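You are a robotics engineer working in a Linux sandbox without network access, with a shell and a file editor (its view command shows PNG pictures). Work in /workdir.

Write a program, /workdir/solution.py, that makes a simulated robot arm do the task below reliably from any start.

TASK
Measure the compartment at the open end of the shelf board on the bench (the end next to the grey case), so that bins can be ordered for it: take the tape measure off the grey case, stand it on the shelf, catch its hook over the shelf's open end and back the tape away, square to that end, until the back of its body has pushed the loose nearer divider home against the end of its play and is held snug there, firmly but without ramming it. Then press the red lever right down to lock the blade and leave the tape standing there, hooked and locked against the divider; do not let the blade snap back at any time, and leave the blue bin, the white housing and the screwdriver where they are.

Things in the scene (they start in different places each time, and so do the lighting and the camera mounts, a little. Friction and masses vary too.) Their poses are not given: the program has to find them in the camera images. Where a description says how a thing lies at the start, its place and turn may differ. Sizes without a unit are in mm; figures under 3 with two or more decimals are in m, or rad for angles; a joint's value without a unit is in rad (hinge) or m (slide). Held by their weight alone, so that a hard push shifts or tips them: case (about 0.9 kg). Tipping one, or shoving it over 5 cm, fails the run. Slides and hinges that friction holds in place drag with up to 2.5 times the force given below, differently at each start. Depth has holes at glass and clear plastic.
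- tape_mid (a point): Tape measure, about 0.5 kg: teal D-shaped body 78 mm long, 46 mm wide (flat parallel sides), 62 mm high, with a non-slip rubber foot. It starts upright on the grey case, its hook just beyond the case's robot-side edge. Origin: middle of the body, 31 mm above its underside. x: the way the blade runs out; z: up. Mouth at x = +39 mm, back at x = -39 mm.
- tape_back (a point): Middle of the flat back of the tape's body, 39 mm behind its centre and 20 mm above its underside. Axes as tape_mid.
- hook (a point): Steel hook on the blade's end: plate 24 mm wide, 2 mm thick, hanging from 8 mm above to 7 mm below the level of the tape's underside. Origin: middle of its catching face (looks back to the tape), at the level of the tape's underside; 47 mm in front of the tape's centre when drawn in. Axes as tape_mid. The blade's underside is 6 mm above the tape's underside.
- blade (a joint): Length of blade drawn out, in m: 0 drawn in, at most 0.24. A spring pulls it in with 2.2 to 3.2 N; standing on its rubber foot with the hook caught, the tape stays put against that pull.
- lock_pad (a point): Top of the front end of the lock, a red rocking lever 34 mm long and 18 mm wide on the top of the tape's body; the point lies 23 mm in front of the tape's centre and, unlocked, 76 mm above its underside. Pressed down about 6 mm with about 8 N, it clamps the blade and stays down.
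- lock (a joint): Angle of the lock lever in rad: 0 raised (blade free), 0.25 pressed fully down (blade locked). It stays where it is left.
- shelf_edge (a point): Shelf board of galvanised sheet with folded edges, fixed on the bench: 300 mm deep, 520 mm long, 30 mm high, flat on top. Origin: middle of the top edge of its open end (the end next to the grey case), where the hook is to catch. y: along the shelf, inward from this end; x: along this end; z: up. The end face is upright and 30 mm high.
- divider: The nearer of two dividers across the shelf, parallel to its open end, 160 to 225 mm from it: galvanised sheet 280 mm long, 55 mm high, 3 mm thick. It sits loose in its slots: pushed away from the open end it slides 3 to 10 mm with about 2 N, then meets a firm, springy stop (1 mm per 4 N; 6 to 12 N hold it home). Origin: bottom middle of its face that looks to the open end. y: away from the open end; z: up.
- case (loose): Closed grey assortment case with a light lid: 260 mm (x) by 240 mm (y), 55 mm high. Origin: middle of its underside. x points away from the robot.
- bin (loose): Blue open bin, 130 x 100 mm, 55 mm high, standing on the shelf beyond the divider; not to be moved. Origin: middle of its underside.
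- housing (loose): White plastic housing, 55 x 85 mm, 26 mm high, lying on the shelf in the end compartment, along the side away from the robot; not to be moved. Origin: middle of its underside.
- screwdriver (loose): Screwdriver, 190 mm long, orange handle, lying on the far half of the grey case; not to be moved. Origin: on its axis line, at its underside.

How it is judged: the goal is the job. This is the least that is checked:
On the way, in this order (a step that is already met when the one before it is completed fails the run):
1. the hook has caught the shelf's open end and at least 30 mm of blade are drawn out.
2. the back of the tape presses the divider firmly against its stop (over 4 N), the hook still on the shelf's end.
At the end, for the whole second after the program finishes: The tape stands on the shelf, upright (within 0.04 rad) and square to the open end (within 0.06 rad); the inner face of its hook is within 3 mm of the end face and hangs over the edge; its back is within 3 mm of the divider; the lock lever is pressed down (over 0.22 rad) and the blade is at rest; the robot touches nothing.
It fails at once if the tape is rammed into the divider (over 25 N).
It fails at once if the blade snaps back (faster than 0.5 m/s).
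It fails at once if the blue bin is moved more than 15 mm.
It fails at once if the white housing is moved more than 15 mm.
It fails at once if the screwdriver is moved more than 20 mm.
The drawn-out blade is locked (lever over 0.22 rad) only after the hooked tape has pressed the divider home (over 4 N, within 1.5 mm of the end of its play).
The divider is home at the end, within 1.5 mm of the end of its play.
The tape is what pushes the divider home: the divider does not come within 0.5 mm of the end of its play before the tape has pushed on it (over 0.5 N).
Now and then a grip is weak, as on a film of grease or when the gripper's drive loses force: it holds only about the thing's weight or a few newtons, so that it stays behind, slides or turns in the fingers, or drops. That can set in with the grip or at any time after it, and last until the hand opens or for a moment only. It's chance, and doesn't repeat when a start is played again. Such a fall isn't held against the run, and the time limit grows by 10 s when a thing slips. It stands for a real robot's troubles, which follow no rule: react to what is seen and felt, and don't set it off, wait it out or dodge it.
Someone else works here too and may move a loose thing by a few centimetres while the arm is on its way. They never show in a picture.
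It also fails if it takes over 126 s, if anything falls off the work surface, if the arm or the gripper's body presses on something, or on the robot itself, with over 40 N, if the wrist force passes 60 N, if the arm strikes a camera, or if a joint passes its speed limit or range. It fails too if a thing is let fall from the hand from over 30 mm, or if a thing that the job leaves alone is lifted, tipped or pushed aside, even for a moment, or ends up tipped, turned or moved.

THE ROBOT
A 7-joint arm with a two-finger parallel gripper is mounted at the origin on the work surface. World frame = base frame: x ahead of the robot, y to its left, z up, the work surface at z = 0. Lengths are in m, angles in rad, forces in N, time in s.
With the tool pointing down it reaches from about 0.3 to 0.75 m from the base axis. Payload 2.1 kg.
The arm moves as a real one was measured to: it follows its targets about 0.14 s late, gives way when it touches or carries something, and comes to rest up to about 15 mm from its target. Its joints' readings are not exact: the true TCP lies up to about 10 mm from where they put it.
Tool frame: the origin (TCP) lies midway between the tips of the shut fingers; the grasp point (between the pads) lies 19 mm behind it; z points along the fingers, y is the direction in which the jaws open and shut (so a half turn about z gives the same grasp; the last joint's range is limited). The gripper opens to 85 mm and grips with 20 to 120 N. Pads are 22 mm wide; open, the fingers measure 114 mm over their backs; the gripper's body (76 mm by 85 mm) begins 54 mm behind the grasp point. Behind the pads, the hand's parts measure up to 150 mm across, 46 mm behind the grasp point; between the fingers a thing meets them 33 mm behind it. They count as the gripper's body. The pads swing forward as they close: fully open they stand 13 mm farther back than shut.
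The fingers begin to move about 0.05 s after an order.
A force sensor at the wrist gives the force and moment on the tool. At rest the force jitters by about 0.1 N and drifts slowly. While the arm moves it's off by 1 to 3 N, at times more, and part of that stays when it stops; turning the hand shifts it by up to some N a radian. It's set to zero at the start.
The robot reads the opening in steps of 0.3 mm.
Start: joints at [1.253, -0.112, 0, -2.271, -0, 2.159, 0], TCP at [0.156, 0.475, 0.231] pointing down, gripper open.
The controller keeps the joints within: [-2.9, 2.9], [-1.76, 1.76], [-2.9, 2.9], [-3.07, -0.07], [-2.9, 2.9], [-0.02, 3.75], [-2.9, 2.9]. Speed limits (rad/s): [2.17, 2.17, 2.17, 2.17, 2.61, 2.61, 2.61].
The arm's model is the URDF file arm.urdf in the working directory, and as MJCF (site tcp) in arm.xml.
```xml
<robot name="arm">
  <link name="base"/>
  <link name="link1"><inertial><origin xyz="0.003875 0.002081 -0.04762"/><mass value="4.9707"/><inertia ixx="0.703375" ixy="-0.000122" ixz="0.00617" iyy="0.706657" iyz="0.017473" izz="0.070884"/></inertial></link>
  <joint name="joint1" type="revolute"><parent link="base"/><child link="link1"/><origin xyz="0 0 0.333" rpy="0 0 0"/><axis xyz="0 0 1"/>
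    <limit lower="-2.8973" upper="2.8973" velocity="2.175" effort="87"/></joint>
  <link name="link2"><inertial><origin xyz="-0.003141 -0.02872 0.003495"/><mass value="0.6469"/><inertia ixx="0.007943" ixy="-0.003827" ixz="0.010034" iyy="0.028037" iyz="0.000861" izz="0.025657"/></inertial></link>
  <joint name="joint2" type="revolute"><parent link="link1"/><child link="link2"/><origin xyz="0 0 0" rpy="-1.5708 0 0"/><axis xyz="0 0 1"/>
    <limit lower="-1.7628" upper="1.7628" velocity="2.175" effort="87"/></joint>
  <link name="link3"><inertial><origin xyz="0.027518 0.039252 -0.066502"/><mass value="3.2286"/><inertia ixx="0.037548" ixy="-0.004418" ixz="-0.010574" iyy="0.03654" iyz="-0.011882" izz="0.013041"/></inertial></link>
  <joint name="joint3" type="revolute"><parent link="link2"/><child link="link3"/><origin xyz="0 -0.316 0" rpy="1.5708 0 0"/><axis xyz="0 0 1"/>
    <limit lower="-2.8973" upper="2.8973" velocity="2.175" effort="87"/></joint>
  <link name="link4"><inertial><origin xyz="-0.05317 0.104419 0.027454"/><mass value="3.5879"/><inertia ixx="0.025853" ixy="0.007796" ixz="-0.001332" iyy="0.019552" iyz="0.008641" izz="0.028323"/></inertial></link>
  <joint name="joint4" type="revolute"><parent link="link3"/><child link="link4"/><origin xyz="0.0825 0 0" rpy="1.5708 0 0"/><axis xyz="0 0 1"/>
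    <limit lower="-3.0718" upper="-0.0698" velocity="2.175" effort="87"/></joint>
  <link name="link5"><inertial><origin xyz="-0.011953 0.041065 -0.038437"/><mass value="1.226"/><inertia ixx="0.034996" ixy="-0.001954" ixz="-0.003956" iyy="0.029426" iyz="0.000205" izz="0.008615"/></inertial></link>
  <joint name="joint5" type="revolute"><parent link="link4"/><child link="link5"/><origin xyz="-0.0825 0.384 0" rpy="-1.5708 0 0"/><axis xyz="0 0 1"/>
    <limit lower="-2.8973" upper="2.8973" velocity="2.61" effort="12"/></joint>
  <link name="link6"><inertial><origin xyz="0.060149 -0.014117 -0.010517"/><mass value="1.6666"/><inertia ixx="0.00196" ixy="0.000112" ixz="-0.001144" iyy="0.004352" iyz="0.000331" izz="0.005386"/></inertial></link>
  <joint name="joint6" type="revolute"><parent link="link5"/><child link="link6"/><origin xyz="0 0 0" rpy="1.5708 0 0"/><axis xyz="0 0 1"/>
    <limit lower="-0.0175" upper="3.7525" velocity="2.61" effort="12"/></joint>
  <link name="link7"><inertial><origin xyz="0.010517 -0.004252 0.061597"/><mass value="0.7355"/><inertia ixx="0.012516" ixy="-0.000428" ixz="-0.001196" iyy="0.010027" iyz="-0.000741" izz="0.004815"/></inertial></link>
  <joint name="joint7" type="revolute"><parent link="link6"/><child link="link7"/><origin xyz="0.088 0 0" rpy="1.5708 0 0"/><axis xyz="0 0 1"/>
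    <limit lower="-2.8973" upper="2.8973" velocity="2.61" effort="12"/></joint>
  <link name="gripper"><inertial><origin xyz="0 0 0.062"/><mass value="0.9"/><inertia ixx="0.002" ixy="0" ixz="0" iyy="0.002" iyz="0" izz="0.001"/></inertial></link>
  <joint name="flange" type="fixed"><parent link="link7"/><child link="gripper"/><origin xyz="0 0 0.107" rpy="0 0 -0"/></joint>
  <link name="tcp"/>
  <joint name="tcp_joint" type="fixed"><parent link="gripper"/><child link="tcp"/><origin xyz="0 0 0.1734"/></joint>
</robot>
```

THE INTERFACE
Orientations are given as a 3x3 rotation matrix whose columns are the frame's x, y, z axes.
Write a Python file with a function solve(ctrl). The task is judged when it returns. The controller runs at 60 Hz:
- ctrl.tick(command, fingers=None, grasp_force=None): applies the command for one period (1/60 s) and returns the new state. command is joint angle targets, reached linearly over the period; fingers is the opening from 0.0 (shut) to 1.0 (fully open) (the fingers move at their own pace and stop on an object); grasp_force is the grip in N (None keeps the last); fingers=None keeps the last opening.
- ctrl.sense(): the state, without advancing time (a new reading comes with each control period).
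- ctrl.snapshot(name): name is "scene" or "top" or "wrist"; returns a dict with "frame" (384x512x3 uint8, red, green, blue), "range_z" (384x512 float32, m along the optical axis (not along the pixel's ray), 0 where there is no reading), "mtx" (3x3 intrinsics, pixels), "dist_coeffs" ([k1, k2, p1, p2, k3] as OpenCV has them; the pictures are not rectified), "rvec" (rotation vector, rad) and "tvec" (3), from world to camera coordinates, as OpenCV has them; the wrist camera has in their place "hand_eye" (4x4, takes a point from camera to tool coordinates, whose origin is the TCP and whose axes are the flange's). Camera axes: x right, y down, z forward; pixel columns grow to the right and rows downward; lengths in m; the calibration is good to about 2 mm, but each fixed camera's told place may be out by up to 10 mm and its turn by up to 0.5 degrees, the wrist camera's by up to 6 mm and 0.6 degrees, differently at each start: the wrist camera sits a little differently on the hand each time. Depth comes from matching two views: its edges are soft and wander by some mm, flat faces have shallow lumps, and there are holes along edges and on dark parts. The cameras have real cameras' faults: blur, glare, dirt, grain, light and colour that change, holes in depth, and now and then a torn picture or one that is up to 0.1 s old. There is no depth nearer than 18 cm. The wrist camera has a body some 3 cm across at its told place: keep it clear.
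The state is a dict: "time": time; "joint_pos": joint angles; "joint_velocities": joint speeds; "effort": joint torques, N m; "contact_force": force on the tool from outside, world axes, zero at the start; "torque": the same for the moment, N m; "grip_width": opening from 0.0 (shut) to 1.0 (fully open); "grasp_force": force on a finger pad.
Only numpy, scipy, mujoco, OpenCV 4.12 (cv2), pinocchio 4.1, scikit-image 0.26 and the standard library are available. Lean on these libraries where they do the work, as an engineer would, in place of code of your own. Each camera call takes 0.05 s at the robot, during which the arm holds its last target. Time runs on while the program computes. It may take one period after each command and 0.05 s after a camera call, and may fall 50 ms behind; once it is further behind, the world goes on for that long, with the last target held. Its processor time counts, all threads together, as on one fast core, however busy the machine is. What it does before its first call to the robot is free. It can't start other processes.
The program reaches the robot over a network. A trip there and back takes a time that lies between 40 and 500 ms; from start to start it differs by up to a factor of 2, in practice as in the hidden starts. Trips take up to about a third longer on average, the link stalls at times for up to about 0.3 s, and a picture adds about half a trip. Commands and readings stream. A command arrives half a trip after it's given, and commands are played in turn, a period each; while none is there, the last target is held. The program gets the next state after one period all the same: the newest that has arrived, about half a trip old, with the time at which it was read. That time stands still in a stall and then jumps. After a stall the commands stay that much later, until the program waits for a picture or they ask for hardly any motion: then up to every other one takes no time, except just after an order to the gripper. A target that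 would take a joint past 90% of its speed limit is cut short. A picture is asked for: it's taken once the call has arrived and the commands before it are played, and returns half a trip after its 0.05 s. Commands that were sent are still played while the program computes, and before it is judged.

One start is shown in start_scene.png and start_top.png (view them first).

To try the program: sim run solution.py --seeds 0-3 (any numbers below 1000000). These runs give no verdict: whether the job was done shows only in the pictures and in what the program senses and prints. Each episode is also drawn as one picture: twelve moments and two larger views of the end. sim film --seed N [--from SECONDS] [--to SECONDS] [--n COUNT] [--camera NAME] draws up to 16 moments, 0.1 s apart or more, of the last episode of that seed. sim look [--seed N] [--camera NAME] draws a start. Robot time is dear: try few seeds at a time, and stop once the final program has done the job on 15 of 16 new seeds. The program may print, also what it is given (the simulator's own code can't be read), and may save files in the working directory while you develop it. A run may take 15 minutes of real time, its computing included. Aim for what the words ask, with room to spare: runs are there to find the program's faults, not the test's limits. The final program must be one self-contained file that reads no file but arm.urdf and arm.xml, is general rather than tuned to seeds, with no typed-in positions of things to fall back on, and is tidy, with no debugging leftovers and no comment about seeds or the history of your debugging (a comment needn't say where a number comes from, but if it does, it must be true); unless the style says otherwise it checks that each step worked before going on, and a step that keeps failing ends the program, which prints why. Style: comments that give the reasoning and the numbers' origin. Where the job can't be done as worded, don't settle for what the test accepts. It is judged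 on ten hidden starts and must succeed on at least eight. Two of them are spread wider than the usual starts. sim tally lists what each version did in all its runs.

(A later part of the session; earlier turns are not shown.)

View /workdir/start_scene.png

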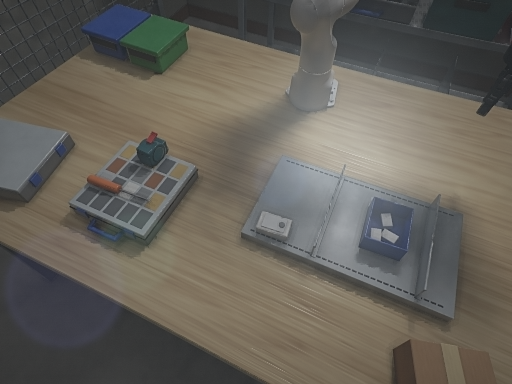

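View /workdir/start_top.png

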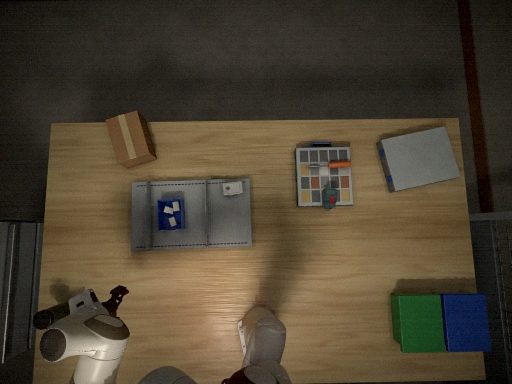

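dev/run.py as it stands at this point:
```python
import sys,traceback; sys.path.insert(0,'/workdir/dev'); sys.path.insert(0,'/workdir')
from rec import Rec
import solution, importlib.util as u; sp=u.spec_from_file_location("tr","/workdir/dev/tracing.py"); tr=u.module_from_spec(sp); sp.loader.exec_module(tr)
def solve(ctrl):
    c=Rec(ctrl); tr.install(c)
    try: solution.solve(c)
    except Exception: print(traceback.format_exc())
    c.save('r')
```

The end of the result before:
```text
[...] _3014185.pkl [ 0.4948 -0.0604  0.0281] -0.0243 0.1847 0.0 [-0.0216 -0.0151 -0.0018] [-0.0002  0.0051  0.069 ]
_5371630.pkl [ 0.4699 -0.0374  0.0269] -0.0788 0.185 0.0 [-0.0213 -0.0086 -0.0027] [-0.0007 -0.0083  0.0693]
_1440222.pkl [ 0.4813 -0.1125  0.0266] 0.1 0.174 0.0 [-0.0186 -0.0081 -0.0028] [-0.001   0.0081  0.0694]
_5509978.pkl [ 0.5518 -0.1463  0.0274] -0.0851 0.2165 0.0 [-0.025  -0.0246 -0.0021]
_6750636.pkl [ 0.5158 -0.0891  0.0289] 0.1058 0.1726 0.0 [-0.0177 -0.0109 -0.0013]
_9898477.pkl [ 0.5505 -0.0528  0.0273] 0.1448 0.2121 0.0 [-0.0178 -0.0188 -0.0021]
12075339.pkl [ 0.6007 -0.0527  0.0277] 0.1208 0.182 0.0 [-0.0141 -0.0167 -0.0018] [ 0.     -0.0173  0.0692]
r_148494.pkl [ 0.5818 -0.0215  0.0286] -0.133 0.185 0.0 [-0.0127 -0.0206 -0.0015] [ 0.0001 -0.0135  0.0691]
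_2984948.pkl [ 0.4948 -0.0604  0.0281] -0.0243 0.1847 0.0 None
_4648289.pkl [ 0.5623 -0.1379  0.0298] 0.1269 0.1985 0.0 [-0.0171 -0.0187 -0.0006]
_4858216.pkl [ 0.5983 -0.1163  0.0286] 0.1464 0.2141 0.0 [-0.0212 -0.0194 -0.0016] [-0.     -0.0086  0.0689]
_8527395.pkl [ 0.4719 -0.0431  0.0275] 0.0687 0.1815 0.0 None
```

```bash
cd /workdir; mv data/r_* data/s_* old/; sim run dev/run.py --seeds 13-16 2>&1 | cut -c1-170
```

```text
seed 13: ran (69.24 s, 0.45 s of it while the program computed)
  peaks (forces smoothed over 0.04 s; joint_speed as a share of its limit): {'wrist_N': 24.14, 'joint_speed': 0.58}
  printed:
       4.2 s  the divider stands 212 mm from the open end
       4.2     survey [ 0.579 -0.141  0.028] [0.072 0.997 0.   ] lane 0.0 mount [-1.5   3.25  3.  ] trip 0.37
       7.5     inspect [ 0.4657 -0.4063  0.0534] [-3.014  0.     0.   ] True 0.0756
       9.5     confirm_place [ 1.3 -0.2  0. ]
      13.4     confirm_place [ 2.2 -0.3  0. ]
      13.4     grasp [-0.3 -0.  31.8] [-2.4  1.3  1.4]
      15.3     sits_as_gripped True [ 0.07 -0.04] gf 102 carried 6.5 pull 0.1 back -0.2346 z 0.0453 nd -0.0011
      21.4     sits_as_gripped True [-0.21 -0.11] gf 103 carried 6.1 pull 2.4 back 0.0711 z 0.0446 nd 0.0120
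      25.7 s  the tape stands on the shelf
      30.6     confirm_place [2.5 0.  0. ]
      30.6     grasp [-21.6  -0.   23.5] [-3.3  0.9  2.9]
      36.6     sits_as_gripped True [0.   0.03] gf 102 carried 4.9 pull 2.3 back 0.1226 z 0.0004 nd 0.0147
      43.6     sits_as_gripped True [-0.    0.18] gf 102 carried 4.2 pull 2.4 back 0.2073 z 0.0012 nd 0.0151
      43.6 s  hooked and drawn; blade and foot drag with 2.4 N
      51.7     sits_as_gripped True [-0.08  0.22] gf 102 carried 4.2 pull 10.9 back 0.2251 z 0.0014 nd 0.0144
      51.7 s  the divider is home with 8.5 N after 13 mm
      56.9     inspect [0.5938 0.0415 0.0286] [-1.648  0.     0.   ] True 0.0753
      56.9     fault None back 0.2220 div 0.2215798401028213 skew 0.004510139740481001
      64.3 s  pressed the lever with 24 N
      67.6     inspect [0.594  0.041  0.0286] [-1.638  0.     0.   ] True 0.0690
      67.6     fault None back 0.2215 div 0.22156612930189012 skew 0.0029296568367015437
      67.6 s  done: hooked and locked; by the camera the compartment is 221 mm long
    saved data/r_8858574.pkl
seed 14: ran (74.67 s, 0.59 s of it while the program computed)
  peaks (forces smoothed over 0.04 s; joint_speed as a share of its limit): {'wrist_N': 24.43, 'joint_speed': 0.57}
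  printed:
       3.7 s  the divider stands 194 mm from the open end
       3.7     survey [0.509 0.03  0.029] [-0.105  0.994  0.   ] lane 0.0 mount [-4.    1.75  1.75] trip 0.37
       7.0     inspect [ 0.3926 -0.2828  0.054 ] [-2.796  0.     0.   ] True 0.0748
       8.9     confirm_place [ 1.8 -0.8  0. ]
      12.7     confirm_place [ 2.5 -1.1  0. ]
      12.7   !!! the jaws hold 45 mm with 21 N | carried -3.6 gf 21 gap 0.0454
      16.8     inspect [ 0.3916 -0.2821  0.0539] [-2.798  0.     0.   ] True 0.0755
      16.8 s  the jaws hold 45 mm with 21 N; gripping it anew
      18.6     confirm_place [1.  0.2 0. ]
      22.5     confirm_place [ 1.9 -0.1  0. ]
      22.5     grasp [-0.6 -0.  32.3] [-2.4  0.2  2.5]
      24.3     sits_as_gripped True [-0.02 -0.  ] gf 103 carried 5.8 pull 0.2 back -0.2592 z 0.0448 nd -0.0015
      30.7     sits_as_gripped True [-0.18 -0.02] gf 103 carried 6.5 pull 0.1 back 0.0704 z 0.0435 nd 0.0025
      34.5 s  the tape stands on the shelf
      39.4     confirm_place [ 1.9 -0.   0. ]
      39.4     grasp [-21.1   0.   24.3] [-3.2 -0.3  3.1]
      45.4     sits_as_gripped True [0.04 0.06] gf 102 carried 4.3 pull 2.4 back 0.1224 z 0.0004 nd 0.0165
      51.1     sits_as_gripped True [-0.01  0.01] gf 102 carried 4.3 pull 2.6 back 0.1898 z 0.0007 nd 0.0181
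      51.1 s  hooked and drawn; blade and foot drag with 2.6 N
      57.9     sits_as_gripped True [-0.05 -0.11] gf 102 carried 4.2 pull 11.2 back 0.2030 z 0.0009 nd 0.0179
      57.9 s  the divider is home with 8.6 N after 9 mm
      62.8     inspect [0.4899 0.1886 0.0291] [-1.461  0.     0.   ] True 0.0754
      62.8     fault None back 0.1996 div 0.1998875949500571 skew -0.00162367366760521
      69.9 s  pressed the lever with 24 N
      73.0     inspect [0.4898 0.1885 0.0289] [-1.469  0.     0.   ] True 0.0694
      73.0     fault None back 0.1996 div 0.19994774339570404 skew -0.0023078946726682913
      73.0 s  done: hooked and locked; by the camera the compartment is 200 mm long
    saved data/r_16704062.pkl
seed 15: ran (65.32 s, 0.38 s of it while the program computed)
  peaks (forces smoothed over 0.04 s; joint_speed as a share of its limit): {'wrist_N': 25.0, 'joint_speed': 0.53}
  printed:
       3.9 s  the divider stands 170 mm from the open end
       3.9     survey [ 0.599 -0.026  0.029] [0.142 0.99  0.   ] lane 0.0 mount [-0.5  -5.25  4.5 ] trip 0.38
       7.3     inspect [ 0.499  -0.3636  0.0534] [-3.001  0.     0.   ] True 0.0754
       9.2     confirm_place [ 1.3 -0.4  0. ]
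      13.0     confirm_place [ 2.4 -0.4  0. ]
      13.0     grasp [-0.2  0.  31.4] [-2.3  1.8  2.4]
      14.9     sits_as_gripped True [0.1  0.04] gf 102 carried 5.5 pull -0.2 back -0.3094 z 0.0446 nd -0.0017
      21.2     sits_as_gripped True [-0.15  0.77] gf 103 carried 5.8 pull -1.2 back 0.0699 z 0.0429 nd -0.0074
      25.1 s  the tape stands on the shelf
      30.1     confirm_place [2.2 0.  0. ]
      30.1     grasp [-20.5  -0.   24.1] [-2.6  1.1  3.3]
      36.1     sits_as_gripped True [0.08 0.01] gf 102 carried 3.8 pull 2.6 back 0.1208 z 0.0003 nd 0.0160
      40.3     sits_as_gripped True [0.04 0.22] gf 102 carried 3.8 pull 3.2 back 0.1655 z 0.0003 nd 0.0175
      40.3 s  hooked and drawn; blade and foot drag with 3.2 N
      47.9     sits_as_gripped True [-0.01 -0.11] gf 102 carried 3.9 pull 11.8 back 0.1817 z 0.0004 nd 0.0170
      47.9 s  the divider is home with 8.6 N after 12 mm
      52.9     inspect [0.6169 0.1112 0.0285] [-1.72  0.    0.  ] True 0.0755
      52.9     fault None back 0.1777 div 0.17783797889362757 skew -0.0010207209099820425
      60.5 s  pressed the lever with 24 N
      63.7     inspect [0.6162 0.1114 0.0285] [-1.702  0.     0.   ] True 0.0689
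      63.7     fault None back 0.1778 div 0.1776978988297443 skew -0.002321229156564626
      63.7 s  done: hooked and locked; by the camera the compartment is 178 mm long
    saved data/r_12673636.pkl
seed 16: ran (65.71 s, 0.59 s of it while the program computed)
  peaks (forces smoothed over 0.04 s; joint_speed as a share of its limit): {'wrist_N': 24.48, 'joint_speed': 0.55}
  printed:
       4.1 s  the divider stands 167 mm from the open end
       4.1     survey [ 0.576 -0.059  0.027] [0.049 0.999 0.   ] lane 0.0 mount [-4.25 -0.75  4.  ] trip 0.38
       9.4     inspect [ 0.5029 -0.3084  0.0526] [-2.696  0.     0.   ] True 0.0755
      11.3     confirm_place [ 1.  -0.3  0. ]
      15.2     confirm_place [ 1.3 -0.2  0. ]
      15.2     grasp [ 0.3 -0.  31.7] [-2.8  1.   1. ]
      17.2     sits_as_gripped True [ 0.08 -0.24] gf 102 carried 5.9 pull -0.3 back -0.2144 z 0.0461 nd -0.0012
      22.6     sits_as_gripped True [-0.18 -0.3 ] gf 102 carried 6.0 pull 0.3 back 0.0710 z 0.0444 nd 0.0042
      26.6 s  the tape stands on the shelf
      31.6     confirm_place [ 1.6 -0.1  0. ]
      31.6     grasp [-21.4  -0.   24.1] [-3.1  0.1  2.3]
      37.5     sits_as_gripped True [-0.14 -0.02] gf 102 carried 4.8 pull 2.5 back 0.1216 z 0.0005 nd 0.0153
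      41.4     sits_as_gripped True [-0.19 -0.03] gf 102 carried 4.5 pull 2.6 back 0.1624 z 0.0005 nd 0.0155
      41.4 s  hooked and drawn; blade and foot drag with 2.6 N
      48.3     sits_as_gripped True [-0.25 -0.01] gf 102 carried 4.2 pull 11.1 back 0.1742 z 0.0005 nd 0.0155
      48.3 s  the divider is home with 8.5 N after 8 mm
      53.5     inspect [0.5822 0.0726 0.0277] [-1.629  0.     0.   ] True 0.0752
      53.5     fault None back 0.1710 div 0.17145118837902554 skew 0.006609919562184126
      60.9 s  pressed the lever with 24 N
      64.1     inspect [0.5822 0.0726 0.0276] [-1.629  0.     0.   ] True 0.0692
      64.1     fault None back 0.1710 div 0.17134910344100318 skew 0.008746972864857051
      64.1 s  done: hooked and locked; by the camera the compartment is 171 mm long
    saved data/r_7920073.pkl
seed 13 drawn, picture: /workdir/pics/film_25_13.png
seed 14 drawn, picture: /workdir/pics/film_25_14.png
seed 15 drawn, picture: /workdir/pics/film_25_15.png
seed 16 drawn, picture: /workdir/pics/film_25_16.png
4 run
```

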